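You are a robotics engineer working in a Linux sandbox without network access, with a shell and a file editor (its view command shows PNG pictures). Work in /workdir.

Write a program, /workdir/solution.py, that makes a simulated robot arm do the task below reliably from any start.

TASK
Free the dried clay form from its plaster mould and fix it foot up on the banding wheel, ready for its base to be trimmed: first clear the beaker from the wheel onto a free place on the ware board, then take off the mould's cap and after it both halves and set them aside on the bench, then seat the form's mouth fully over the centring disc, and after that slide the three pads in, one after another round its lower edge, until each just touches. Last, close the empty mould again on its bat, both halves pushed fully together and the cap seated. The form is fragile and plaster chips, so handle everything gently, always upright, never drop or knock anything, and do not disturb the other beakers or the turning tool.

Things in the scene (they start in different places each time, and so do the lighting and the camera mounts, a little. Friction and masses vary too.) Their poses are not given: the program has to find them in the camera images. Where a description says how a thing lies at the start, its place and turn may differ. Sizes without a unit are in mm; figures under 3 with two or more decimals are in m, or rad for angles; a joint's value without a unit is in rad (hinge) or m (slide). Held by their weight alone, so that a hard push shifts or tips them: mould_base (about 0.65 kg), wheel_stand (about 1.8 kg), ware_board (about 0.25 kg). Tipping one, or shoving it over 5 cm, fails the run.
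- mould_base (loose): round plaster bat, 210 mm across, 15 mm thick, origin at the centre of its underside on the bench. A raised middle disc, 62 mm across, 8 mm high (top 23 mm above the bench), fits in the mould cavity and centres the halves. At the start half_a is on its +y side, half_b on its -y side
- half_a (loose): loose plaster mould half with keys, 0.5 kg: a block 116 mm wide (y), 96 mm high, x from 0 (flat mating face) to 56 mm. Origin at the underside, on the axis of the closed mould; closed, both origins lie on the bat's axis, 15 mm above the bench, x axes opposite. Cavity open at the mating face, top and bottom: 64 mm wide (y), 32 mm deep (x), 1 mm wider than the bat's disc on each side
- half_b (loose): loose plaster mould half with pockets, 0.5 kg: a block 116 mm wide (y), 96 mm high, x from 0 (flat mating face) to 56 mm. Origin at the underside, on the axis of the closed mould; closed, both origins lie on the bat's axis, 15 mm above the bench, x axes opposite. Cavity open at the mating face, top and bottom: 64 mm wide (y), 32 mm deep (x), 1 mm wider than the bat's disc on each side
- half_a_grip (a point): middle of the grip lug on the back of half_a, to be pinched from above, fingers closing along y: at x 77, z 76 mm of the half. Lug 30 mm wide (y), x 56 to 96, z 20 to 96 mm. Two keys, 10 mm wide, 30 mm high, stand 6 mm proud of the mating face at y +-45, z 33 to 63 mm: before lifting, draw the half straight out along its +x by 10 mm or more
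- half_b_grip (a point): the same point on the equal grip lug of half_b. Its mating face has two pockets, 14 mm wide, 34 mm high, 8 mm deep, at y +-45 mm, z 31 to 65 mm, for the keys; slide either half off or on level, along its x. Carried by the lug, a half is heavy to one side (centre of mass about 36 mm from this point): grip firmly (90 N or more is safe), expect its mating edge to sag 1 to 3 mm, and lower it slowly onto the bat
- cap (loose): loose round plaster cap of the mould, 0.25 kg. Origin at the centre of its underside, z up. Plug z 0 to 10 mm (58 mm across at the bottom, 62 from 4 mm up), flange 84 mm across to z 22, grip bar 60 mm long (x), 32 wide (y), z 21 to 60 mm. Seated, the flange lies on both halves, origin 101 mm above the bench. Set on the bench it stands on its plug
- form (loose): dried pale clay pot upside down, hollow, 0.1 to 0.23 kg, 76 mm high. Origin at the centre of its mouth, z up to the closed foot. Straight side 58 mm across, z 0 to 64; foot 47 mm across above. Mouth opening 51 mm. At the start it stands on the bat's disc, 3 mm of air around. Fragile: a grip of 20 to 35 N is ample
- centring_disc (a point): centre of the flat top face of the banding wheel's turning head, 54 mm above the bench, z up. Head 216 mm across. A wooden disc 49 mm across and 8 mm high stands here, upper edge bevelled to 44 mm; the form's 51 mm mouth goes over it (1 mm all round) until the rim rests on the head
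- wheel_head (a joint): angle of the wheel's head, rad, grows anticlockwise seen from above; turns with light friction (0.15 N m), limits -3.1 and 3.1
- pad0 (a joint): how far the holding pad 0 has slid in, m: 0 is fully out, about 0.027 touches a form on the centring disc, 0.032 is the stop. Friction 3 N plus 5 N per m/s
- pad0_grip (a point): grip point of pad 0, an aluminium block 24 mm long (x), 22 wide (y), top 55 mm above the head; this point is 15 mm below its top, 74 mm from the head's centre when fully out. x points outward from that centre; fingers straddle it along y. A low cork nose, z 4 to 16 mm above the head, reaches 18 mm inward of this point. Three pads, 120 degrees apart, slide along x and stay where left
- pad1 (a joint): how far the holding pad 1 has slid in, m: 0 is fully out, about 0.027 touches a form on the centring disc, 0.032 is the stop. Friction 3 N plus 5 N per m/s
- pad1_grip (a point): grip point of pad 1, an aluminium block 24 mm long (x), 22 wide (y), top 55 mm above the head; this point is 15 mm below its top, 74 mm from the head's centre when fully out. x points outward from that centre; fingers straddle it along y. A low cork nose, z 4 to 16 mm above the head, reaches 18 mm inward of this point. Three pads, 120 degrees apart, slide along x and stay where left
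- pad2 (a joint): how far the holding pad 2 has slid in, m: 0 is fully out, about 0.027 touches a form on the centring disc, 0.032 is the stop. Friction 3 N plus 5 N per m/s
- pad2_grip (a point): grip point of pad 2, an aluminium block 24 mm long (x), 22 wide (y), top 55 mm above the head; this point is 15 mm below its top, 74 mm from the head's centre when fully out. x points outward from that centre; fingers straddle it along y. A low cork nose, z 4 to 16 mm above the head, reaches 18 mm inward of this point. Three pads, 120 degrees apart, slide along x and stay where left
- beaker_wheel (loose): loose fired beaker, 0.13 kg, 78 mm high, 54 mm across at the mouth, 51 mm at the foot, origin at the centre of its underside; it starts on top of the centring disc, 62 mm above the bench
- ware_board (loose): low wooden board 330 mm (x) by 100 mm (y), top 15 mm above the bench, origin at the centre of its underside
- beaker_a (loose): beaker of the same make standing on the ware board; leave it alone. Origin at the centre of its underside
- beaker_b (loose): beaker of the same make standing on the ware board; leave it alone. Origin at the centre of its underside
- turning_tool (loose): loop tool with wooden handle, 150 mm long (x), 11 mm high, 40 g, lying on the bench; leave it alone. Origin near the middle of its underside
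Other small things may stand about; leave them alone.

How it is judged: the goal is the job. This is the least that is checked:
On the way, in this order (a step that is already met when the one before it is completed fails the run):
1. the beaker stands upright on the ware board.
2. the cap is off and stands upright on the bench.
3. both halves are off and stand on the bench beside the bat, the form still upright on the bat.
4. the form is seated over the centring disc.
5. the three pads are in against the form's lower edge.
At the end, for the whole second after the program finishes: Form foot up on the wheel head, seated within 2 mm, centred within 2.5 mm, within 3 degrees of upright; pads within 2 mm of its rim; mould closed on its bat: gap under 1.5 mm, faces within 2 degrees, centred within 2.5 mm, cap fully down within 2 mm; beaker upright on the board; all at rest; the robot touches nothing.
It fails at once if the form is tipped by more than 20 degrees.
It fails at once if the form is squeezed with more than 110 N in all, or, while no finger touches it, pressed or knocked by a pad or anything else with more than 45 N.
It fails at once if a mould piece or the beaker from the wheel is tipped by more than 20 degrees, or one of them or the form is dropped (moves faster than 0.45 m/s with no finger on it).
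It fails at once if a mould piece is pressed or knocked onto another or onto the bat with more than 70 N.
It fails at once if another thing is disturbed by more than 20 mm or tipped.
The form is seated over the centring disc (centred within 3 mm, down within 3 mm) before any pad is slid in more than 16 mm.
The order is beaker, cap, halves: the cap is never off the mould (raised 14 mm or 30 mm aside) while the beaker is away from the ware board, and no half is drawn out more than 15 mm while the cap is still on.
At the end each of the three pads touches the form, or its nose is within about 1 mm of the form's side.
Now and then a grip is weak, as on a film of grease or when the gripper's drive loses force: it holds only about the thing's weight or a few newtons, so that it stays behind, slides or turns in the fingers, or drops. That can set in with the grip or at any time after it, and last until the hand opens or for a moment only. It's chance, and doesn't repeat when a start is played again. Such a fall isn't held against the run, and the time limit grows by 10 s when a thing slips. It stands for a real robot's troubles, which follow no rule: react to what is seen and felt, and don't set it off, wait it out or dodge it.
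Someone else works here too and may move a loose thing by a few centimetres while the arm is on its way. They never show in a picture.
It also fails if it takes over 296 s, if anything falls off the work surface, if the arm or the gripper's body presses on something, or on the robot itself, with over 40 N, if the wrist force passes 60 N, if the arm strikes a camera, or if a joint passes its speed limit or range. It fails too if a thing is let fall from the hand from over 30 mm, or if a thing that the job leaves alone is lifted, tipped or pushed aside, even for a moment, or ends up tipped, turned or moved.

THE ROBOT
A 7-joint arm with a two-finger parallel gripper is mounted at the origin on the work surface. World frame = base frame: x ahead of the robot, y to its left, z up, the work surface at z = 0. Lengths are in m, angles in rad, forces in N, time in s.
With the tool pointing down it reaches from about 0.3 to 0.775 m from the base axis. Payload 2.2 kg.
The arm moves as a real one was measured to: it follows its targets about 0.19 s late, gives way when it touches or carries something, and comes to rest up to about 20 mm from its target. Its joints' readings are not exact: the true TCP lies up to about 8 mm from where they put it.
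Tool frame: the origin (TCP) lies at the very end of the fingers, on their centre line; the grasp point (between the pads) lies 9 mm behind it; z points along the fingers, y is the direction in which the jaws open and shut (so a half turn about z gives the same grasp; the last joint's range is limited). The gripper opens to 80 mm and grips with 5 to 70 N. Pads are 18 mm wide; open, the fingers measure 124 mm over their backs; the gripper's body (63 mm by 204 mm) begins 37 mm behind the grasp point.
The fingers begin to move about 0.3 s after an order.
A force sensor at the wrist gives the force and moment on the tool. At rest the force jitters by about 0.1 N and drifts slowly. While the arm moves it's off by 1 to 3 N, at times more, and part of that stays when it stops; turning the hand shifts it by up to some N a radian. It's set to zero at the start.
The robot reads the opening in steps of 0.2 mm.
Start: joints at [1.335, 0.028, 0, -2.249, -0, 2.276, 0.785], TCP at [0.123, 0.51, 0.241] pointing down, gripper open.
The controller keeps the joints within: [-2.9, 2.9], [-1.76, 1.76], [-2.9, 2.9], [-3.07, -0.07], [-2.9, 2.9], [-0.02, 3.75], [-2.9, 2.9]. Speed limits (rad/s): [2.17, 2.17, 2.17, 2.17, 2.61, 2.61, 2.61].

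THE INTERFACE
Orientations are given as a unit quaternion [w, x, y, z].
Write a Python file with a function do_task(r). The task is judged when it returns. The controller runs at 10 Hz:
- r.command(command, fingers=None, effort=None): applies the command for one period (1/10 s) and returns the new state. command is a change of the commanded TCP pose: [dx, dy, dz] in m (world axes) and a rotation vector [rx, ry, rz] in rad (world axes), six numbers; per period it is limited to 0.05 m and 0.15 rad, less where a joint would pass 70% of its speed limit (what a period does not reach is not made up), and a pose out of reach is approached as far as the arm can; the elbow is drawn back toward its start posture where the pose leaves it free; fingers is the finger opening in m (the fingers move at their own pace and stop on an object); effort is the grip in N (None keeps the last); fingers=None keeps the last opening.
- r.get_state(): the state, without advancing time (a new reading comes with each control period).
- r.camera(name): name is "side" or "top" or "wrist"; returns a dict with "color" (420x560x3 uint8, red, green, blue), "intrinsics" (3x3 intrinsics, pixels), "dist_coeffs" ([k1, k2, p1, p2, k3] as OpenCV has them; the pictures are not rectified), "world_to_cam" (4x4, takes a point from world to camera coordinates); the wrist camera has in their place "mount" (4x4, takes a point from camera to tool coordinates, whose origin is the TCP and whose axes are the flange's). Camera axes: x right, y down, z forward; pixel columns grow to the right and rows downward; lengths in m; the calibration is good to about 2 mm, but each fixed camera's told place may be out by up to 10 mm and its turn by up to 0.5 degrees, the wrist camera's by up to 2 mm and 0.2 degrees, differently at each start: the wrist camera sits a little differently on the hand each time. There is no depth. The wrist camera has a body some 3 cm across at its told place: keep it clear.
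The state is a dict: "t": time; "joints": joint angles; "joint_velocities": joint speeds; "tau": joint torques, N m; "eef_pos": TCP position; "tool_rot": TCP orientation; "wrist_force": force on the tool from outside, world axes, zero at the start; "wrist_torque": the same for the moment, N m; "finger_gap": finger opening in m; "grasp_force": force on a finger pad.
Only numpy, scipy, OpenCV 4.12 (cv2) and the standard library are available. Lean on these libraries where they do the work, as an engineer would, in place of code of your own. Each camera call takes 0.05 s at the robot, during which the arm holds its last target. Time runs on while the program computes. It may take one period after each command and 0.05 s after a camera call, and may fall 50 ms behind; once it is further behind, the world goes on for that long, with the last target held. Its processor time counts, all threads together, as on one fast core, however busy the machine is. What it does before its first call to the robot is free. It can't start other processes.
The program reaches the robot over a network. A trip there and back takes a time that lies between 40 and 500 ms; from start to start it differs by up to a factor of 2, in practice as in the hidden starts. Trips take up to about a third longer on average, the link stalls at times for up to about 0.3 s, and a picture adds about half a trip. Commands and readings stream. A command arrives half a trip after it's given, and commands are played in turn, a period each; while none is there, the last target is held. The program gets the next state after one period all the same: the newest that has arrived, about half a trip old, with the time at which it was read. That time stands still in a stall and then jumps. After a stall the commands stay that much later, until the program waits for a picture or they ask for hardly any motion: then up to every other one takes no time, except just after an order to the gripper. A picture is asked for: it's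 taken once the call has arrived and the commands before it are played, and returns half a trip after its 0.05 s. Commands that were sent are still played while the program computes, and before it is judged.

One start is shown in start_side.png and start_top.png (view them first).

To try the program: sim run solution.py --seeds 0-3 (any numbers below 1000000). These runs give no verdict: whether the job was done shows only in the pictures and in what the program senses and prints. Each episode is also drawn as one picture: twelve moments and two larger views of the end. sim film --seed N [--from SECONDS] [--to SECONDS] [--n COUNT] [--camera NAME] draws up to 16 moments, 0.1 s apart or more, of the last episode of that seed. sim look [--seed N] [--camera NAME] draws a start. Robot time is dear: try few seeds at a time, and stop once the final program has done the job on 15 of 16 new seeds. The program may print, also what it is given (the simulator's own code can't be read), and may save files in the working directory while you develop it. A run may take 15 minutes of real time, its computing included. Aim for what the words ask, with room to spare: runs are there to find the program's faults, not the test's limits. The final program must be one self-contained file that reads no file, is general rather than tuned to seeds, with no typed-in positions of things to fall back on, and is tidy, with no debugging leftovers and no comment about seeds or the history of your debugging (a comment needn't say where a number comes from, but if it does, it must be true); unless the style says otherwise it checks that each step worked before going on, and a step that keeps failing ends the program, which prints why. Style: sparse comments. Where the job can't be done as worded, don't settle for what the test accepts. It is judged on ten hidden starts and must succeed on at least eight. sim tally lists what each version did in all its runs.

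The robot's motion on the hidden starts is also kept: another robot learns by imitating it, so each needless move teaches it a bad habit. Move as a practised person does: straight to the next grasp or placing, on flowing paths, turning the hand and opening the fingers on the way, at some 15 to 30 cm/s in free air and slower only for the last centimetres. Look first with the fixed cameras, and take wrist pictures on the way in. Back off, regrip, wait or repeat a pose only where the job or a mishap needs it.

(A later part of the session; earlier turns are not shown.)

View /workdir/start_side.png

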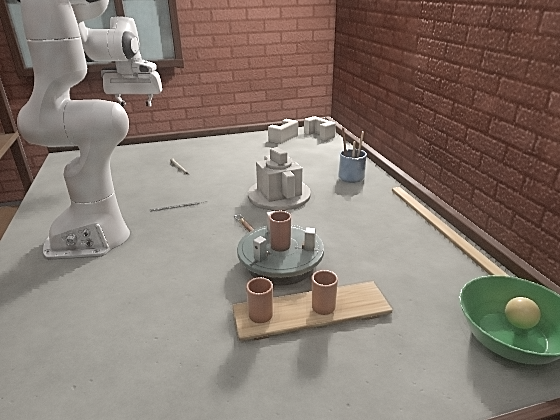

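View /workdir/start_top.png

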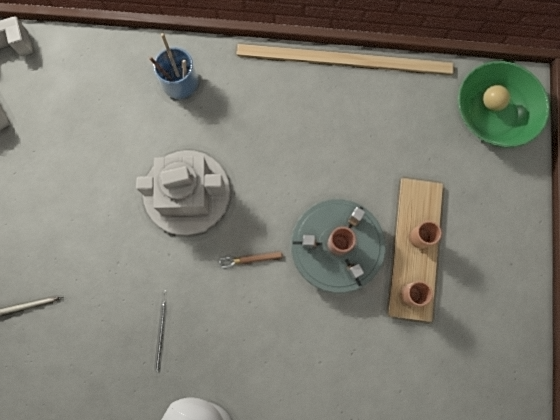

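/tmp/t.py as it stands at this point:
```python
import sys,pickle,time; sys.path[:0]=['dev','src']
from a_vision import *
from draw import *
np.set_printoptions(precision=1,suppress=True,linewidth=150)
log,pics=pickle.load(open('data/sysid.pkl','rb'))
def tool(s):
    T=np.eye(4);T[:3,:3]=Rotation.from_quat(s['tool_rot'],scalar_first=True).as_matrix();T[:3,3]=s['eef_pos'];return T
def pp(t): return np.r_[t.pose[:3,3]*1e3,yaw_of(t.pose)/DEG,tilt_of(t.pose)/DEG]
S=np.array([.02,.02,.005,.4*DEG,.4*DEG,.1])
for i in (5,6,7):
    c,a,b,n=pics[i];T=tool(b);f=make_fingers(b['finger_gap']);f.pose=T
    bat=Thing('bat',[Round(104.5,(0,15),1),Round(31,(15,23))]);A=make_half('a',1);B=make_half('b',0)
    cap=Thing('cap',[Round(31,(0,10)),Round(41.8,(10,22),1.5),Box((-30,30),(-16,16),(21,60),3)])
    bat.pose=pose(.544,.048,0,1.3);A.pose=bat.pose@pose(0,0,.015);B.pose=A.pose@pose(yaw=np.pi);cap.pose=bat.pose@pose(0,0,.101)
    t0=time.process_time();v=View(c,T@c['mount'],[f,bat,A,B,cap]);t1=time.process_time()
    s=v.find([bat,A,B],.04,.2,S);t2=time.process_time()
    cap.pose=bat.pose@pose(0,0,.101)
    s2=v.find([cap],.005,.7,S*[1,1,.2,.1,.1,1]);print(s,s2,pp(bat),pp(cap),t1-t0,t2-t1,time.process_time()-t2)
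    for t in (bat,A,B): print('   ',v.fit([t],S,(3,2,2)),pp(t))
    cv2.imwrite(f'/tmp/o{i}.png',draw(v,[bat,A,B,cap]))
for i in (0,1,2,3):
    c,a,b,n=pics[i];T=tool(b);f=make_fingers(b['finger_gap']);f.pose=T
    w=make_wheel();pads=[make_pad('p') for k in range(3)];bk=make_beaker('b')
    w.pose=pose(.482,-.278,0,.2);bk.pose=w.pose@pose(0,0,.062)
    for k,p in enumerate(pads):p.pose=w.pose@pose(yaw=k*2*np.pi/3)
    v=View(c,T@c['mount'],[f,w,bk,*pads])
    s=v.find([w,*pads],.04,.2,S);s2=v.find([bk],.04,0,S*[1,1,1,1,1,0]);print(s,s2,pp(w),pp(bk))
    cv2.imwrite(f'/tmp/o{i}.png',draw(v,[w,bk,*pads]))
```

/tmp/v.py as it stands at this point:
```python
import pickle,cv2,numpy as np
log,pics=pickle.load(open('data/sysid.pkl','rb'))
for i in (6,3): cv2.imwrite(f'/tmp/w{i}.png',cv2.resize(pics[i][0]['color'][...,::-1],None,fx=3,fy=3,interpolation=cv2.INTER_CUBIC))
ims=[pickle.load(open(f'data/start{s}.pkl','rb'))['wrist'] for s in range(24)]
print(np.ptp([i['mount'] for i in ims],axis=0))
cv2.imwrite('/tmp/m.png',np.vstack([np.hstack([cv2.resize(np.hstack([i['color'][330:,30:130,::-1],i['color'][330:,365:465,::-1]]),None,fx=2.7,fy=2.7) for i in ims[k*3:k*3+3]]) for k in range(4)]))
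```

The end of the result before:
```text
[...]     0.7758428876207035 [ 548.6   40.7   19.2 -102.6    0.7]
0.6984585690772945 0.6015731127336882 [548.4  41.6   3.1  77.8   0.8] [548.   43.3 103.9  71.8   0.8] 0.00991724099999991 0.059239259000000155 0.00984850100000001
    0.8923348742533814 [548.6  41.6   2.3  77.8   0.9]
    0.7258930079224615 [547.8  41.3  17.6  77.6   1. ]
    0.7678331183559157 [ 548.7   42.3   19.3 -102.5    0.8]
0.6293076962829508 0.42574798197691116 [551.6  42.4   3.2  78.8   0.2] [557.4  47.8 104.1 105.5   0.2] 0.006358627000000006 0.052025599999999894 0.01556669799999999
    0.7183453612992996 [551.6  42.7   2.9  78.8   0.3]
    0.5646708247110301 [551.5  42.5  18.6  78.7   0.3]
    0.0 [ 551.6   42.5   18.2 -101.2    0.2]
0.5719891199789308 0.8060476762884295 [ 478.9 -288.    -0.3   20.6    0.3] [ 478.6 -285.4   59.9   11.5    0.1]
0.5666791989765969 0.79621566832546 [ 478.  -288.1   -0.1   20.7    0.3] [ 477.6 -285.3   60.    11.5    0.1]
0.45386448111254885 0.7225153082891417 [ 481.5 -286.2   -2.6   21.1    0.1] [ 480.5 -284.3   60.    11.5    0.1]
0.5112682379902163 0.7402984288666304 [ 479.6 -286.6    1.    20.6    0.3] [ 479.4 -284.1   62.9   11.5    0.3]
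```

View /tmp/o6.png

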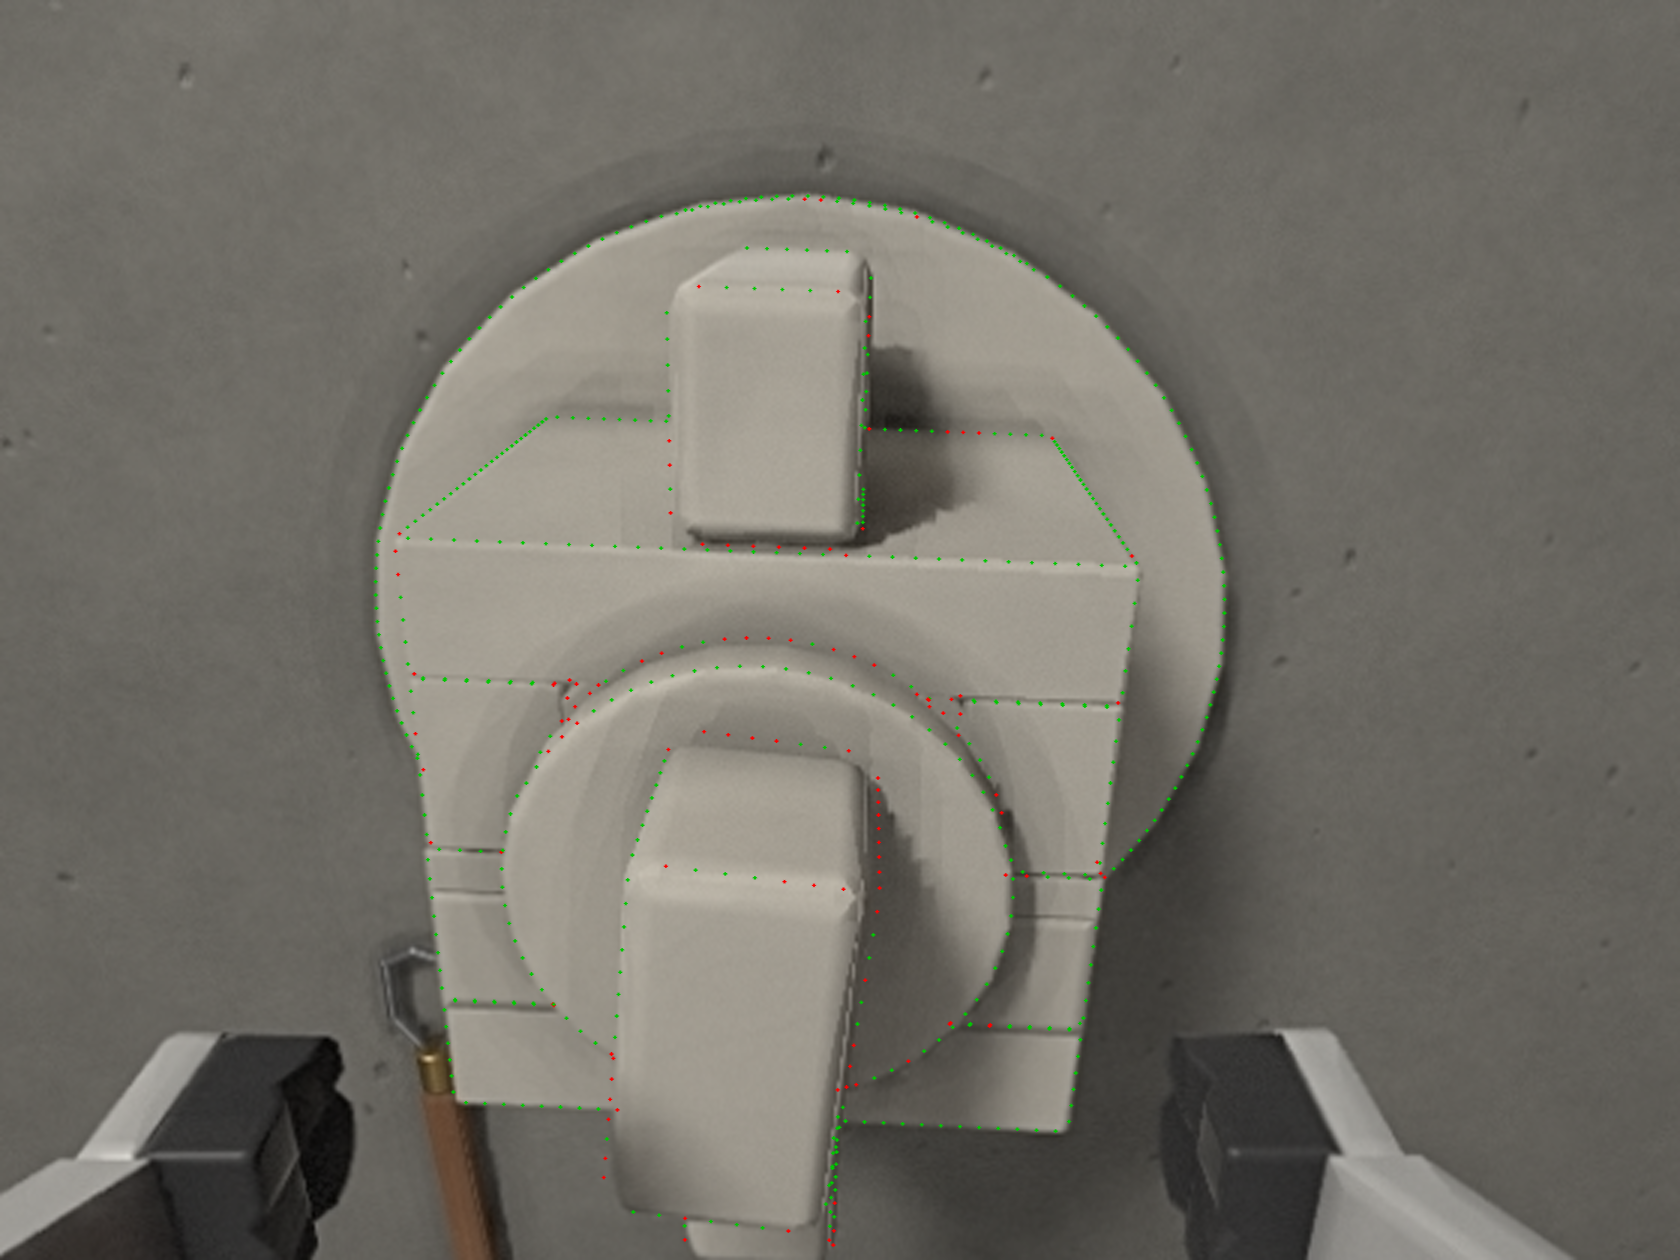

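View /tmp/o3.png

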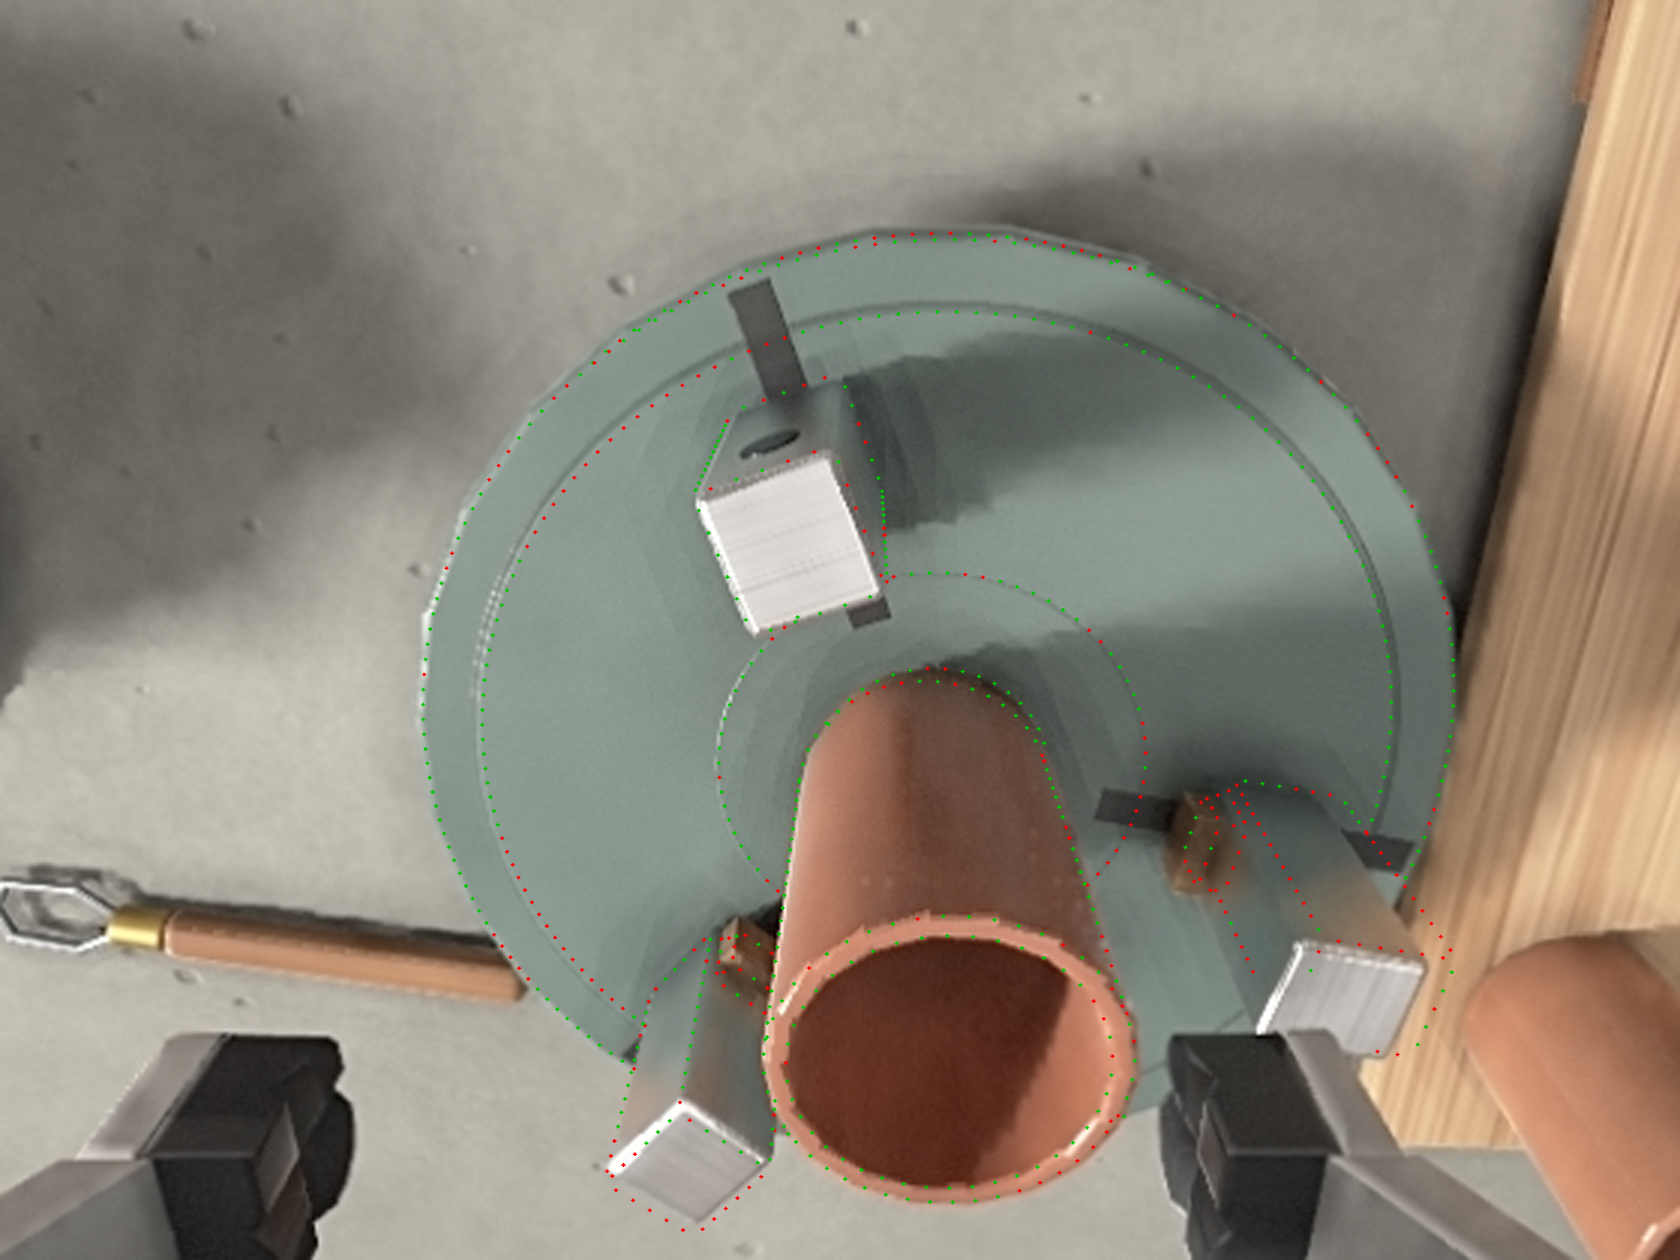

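```bash
cd /workdir; cat > /tmp/t2.py <<'E'
exec(open('/tmp/t.py').read().split('for i in (5')[0])
out=[]
for i in (1,3):
    c,a,b,n=pics[i];T=tool(b);f=make_fingers(b['finger_gap']);f.pose=T
    w=Thing('w',[Round(107.5,(42,54))],[ring(96,54)]);bk=make_beaker('b');pads=[make_pad('p') for k in range(3)]
    w.pose=pose(.479,-.287,0,20.6*DEG);bk.pose=w.pose@pose(0,0,.062)
    for k,p in enumerate(pads):p.pose=w.pose@pose(yaw=k*2*np.pi/3)
    v=View(c,T@c['mount'],[f,w,bk,*pads]); print(v.fit([w],S*[1,1,1,1,1,0]),pp(w))
    g=np.arange(-120,120,.25);X,Y=np.meshgrid(g,-g)
    px=v.pixels(apply(w.pose,np.stack([X,Y,X*0+54],-1)*MM)).astype(np.float32)
    im=cv2.remap(v.image[...,::-1],px,None,cv2.INTER_CUBIC)
    for k in range(-120,120,10): cv2.line(im,((k+120)*4,515),((k+120)*4,525),(0,0,255)); cv2.line(im,(470,(k+120)*4),(490,(k+120)*4),(0,0,255))
    out.append(im)
cv2.imwrite('/tmp/m.png',np.hstack(out))
# mean finger picture, on the plane of the fingertip's front face
ims=[pickle.load(open(f'data/start{s}.pkl','rb'))['wrist'] for s in range(24)]
v=View(ims[3],np.array(ims[3]['mount']),[])
Y,Z=np.meshgrid(np.arange(-65,65,.08),np.arange(5,-30,-.08))
px=v.pixels(np.stack([Y*0+8.8,Y,Z],-1)*MM).astype(np.float32)
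im=cv2.remap(v.image[...,::-1],px,None,cv2.INTER_CUBIC)
for k in range(-65,65,5): cv2.line(im,(int((k+65)/.08),0),(int((k+65)/.08),20),(0,0,255)); cv2.putText(im,str(k),(int((k+65)/.08)-8,35),0,.45,(0,0,255))
for k in range(5,-30,-5): cv2.line(im,(500,int((5-k)/.08)),(1100,int((5-k)/.08)),(0,0,255)); cv2.putText(im,str(k),(800,int((5-k)/.08)),0,.45,(0,0,255))
cv2.imwrite('/tmp/m2.png',im)
E
python3 /tmp/t2.py
```

View /tmp/m.png

View /tmp/m2.png

```text
0.6865575868286716 [ 477.7 -287.6   -1.4   20.6    0.1]
0.6209617083620851 [ 479.  -286.3    0.6   20.6    0.1]
```

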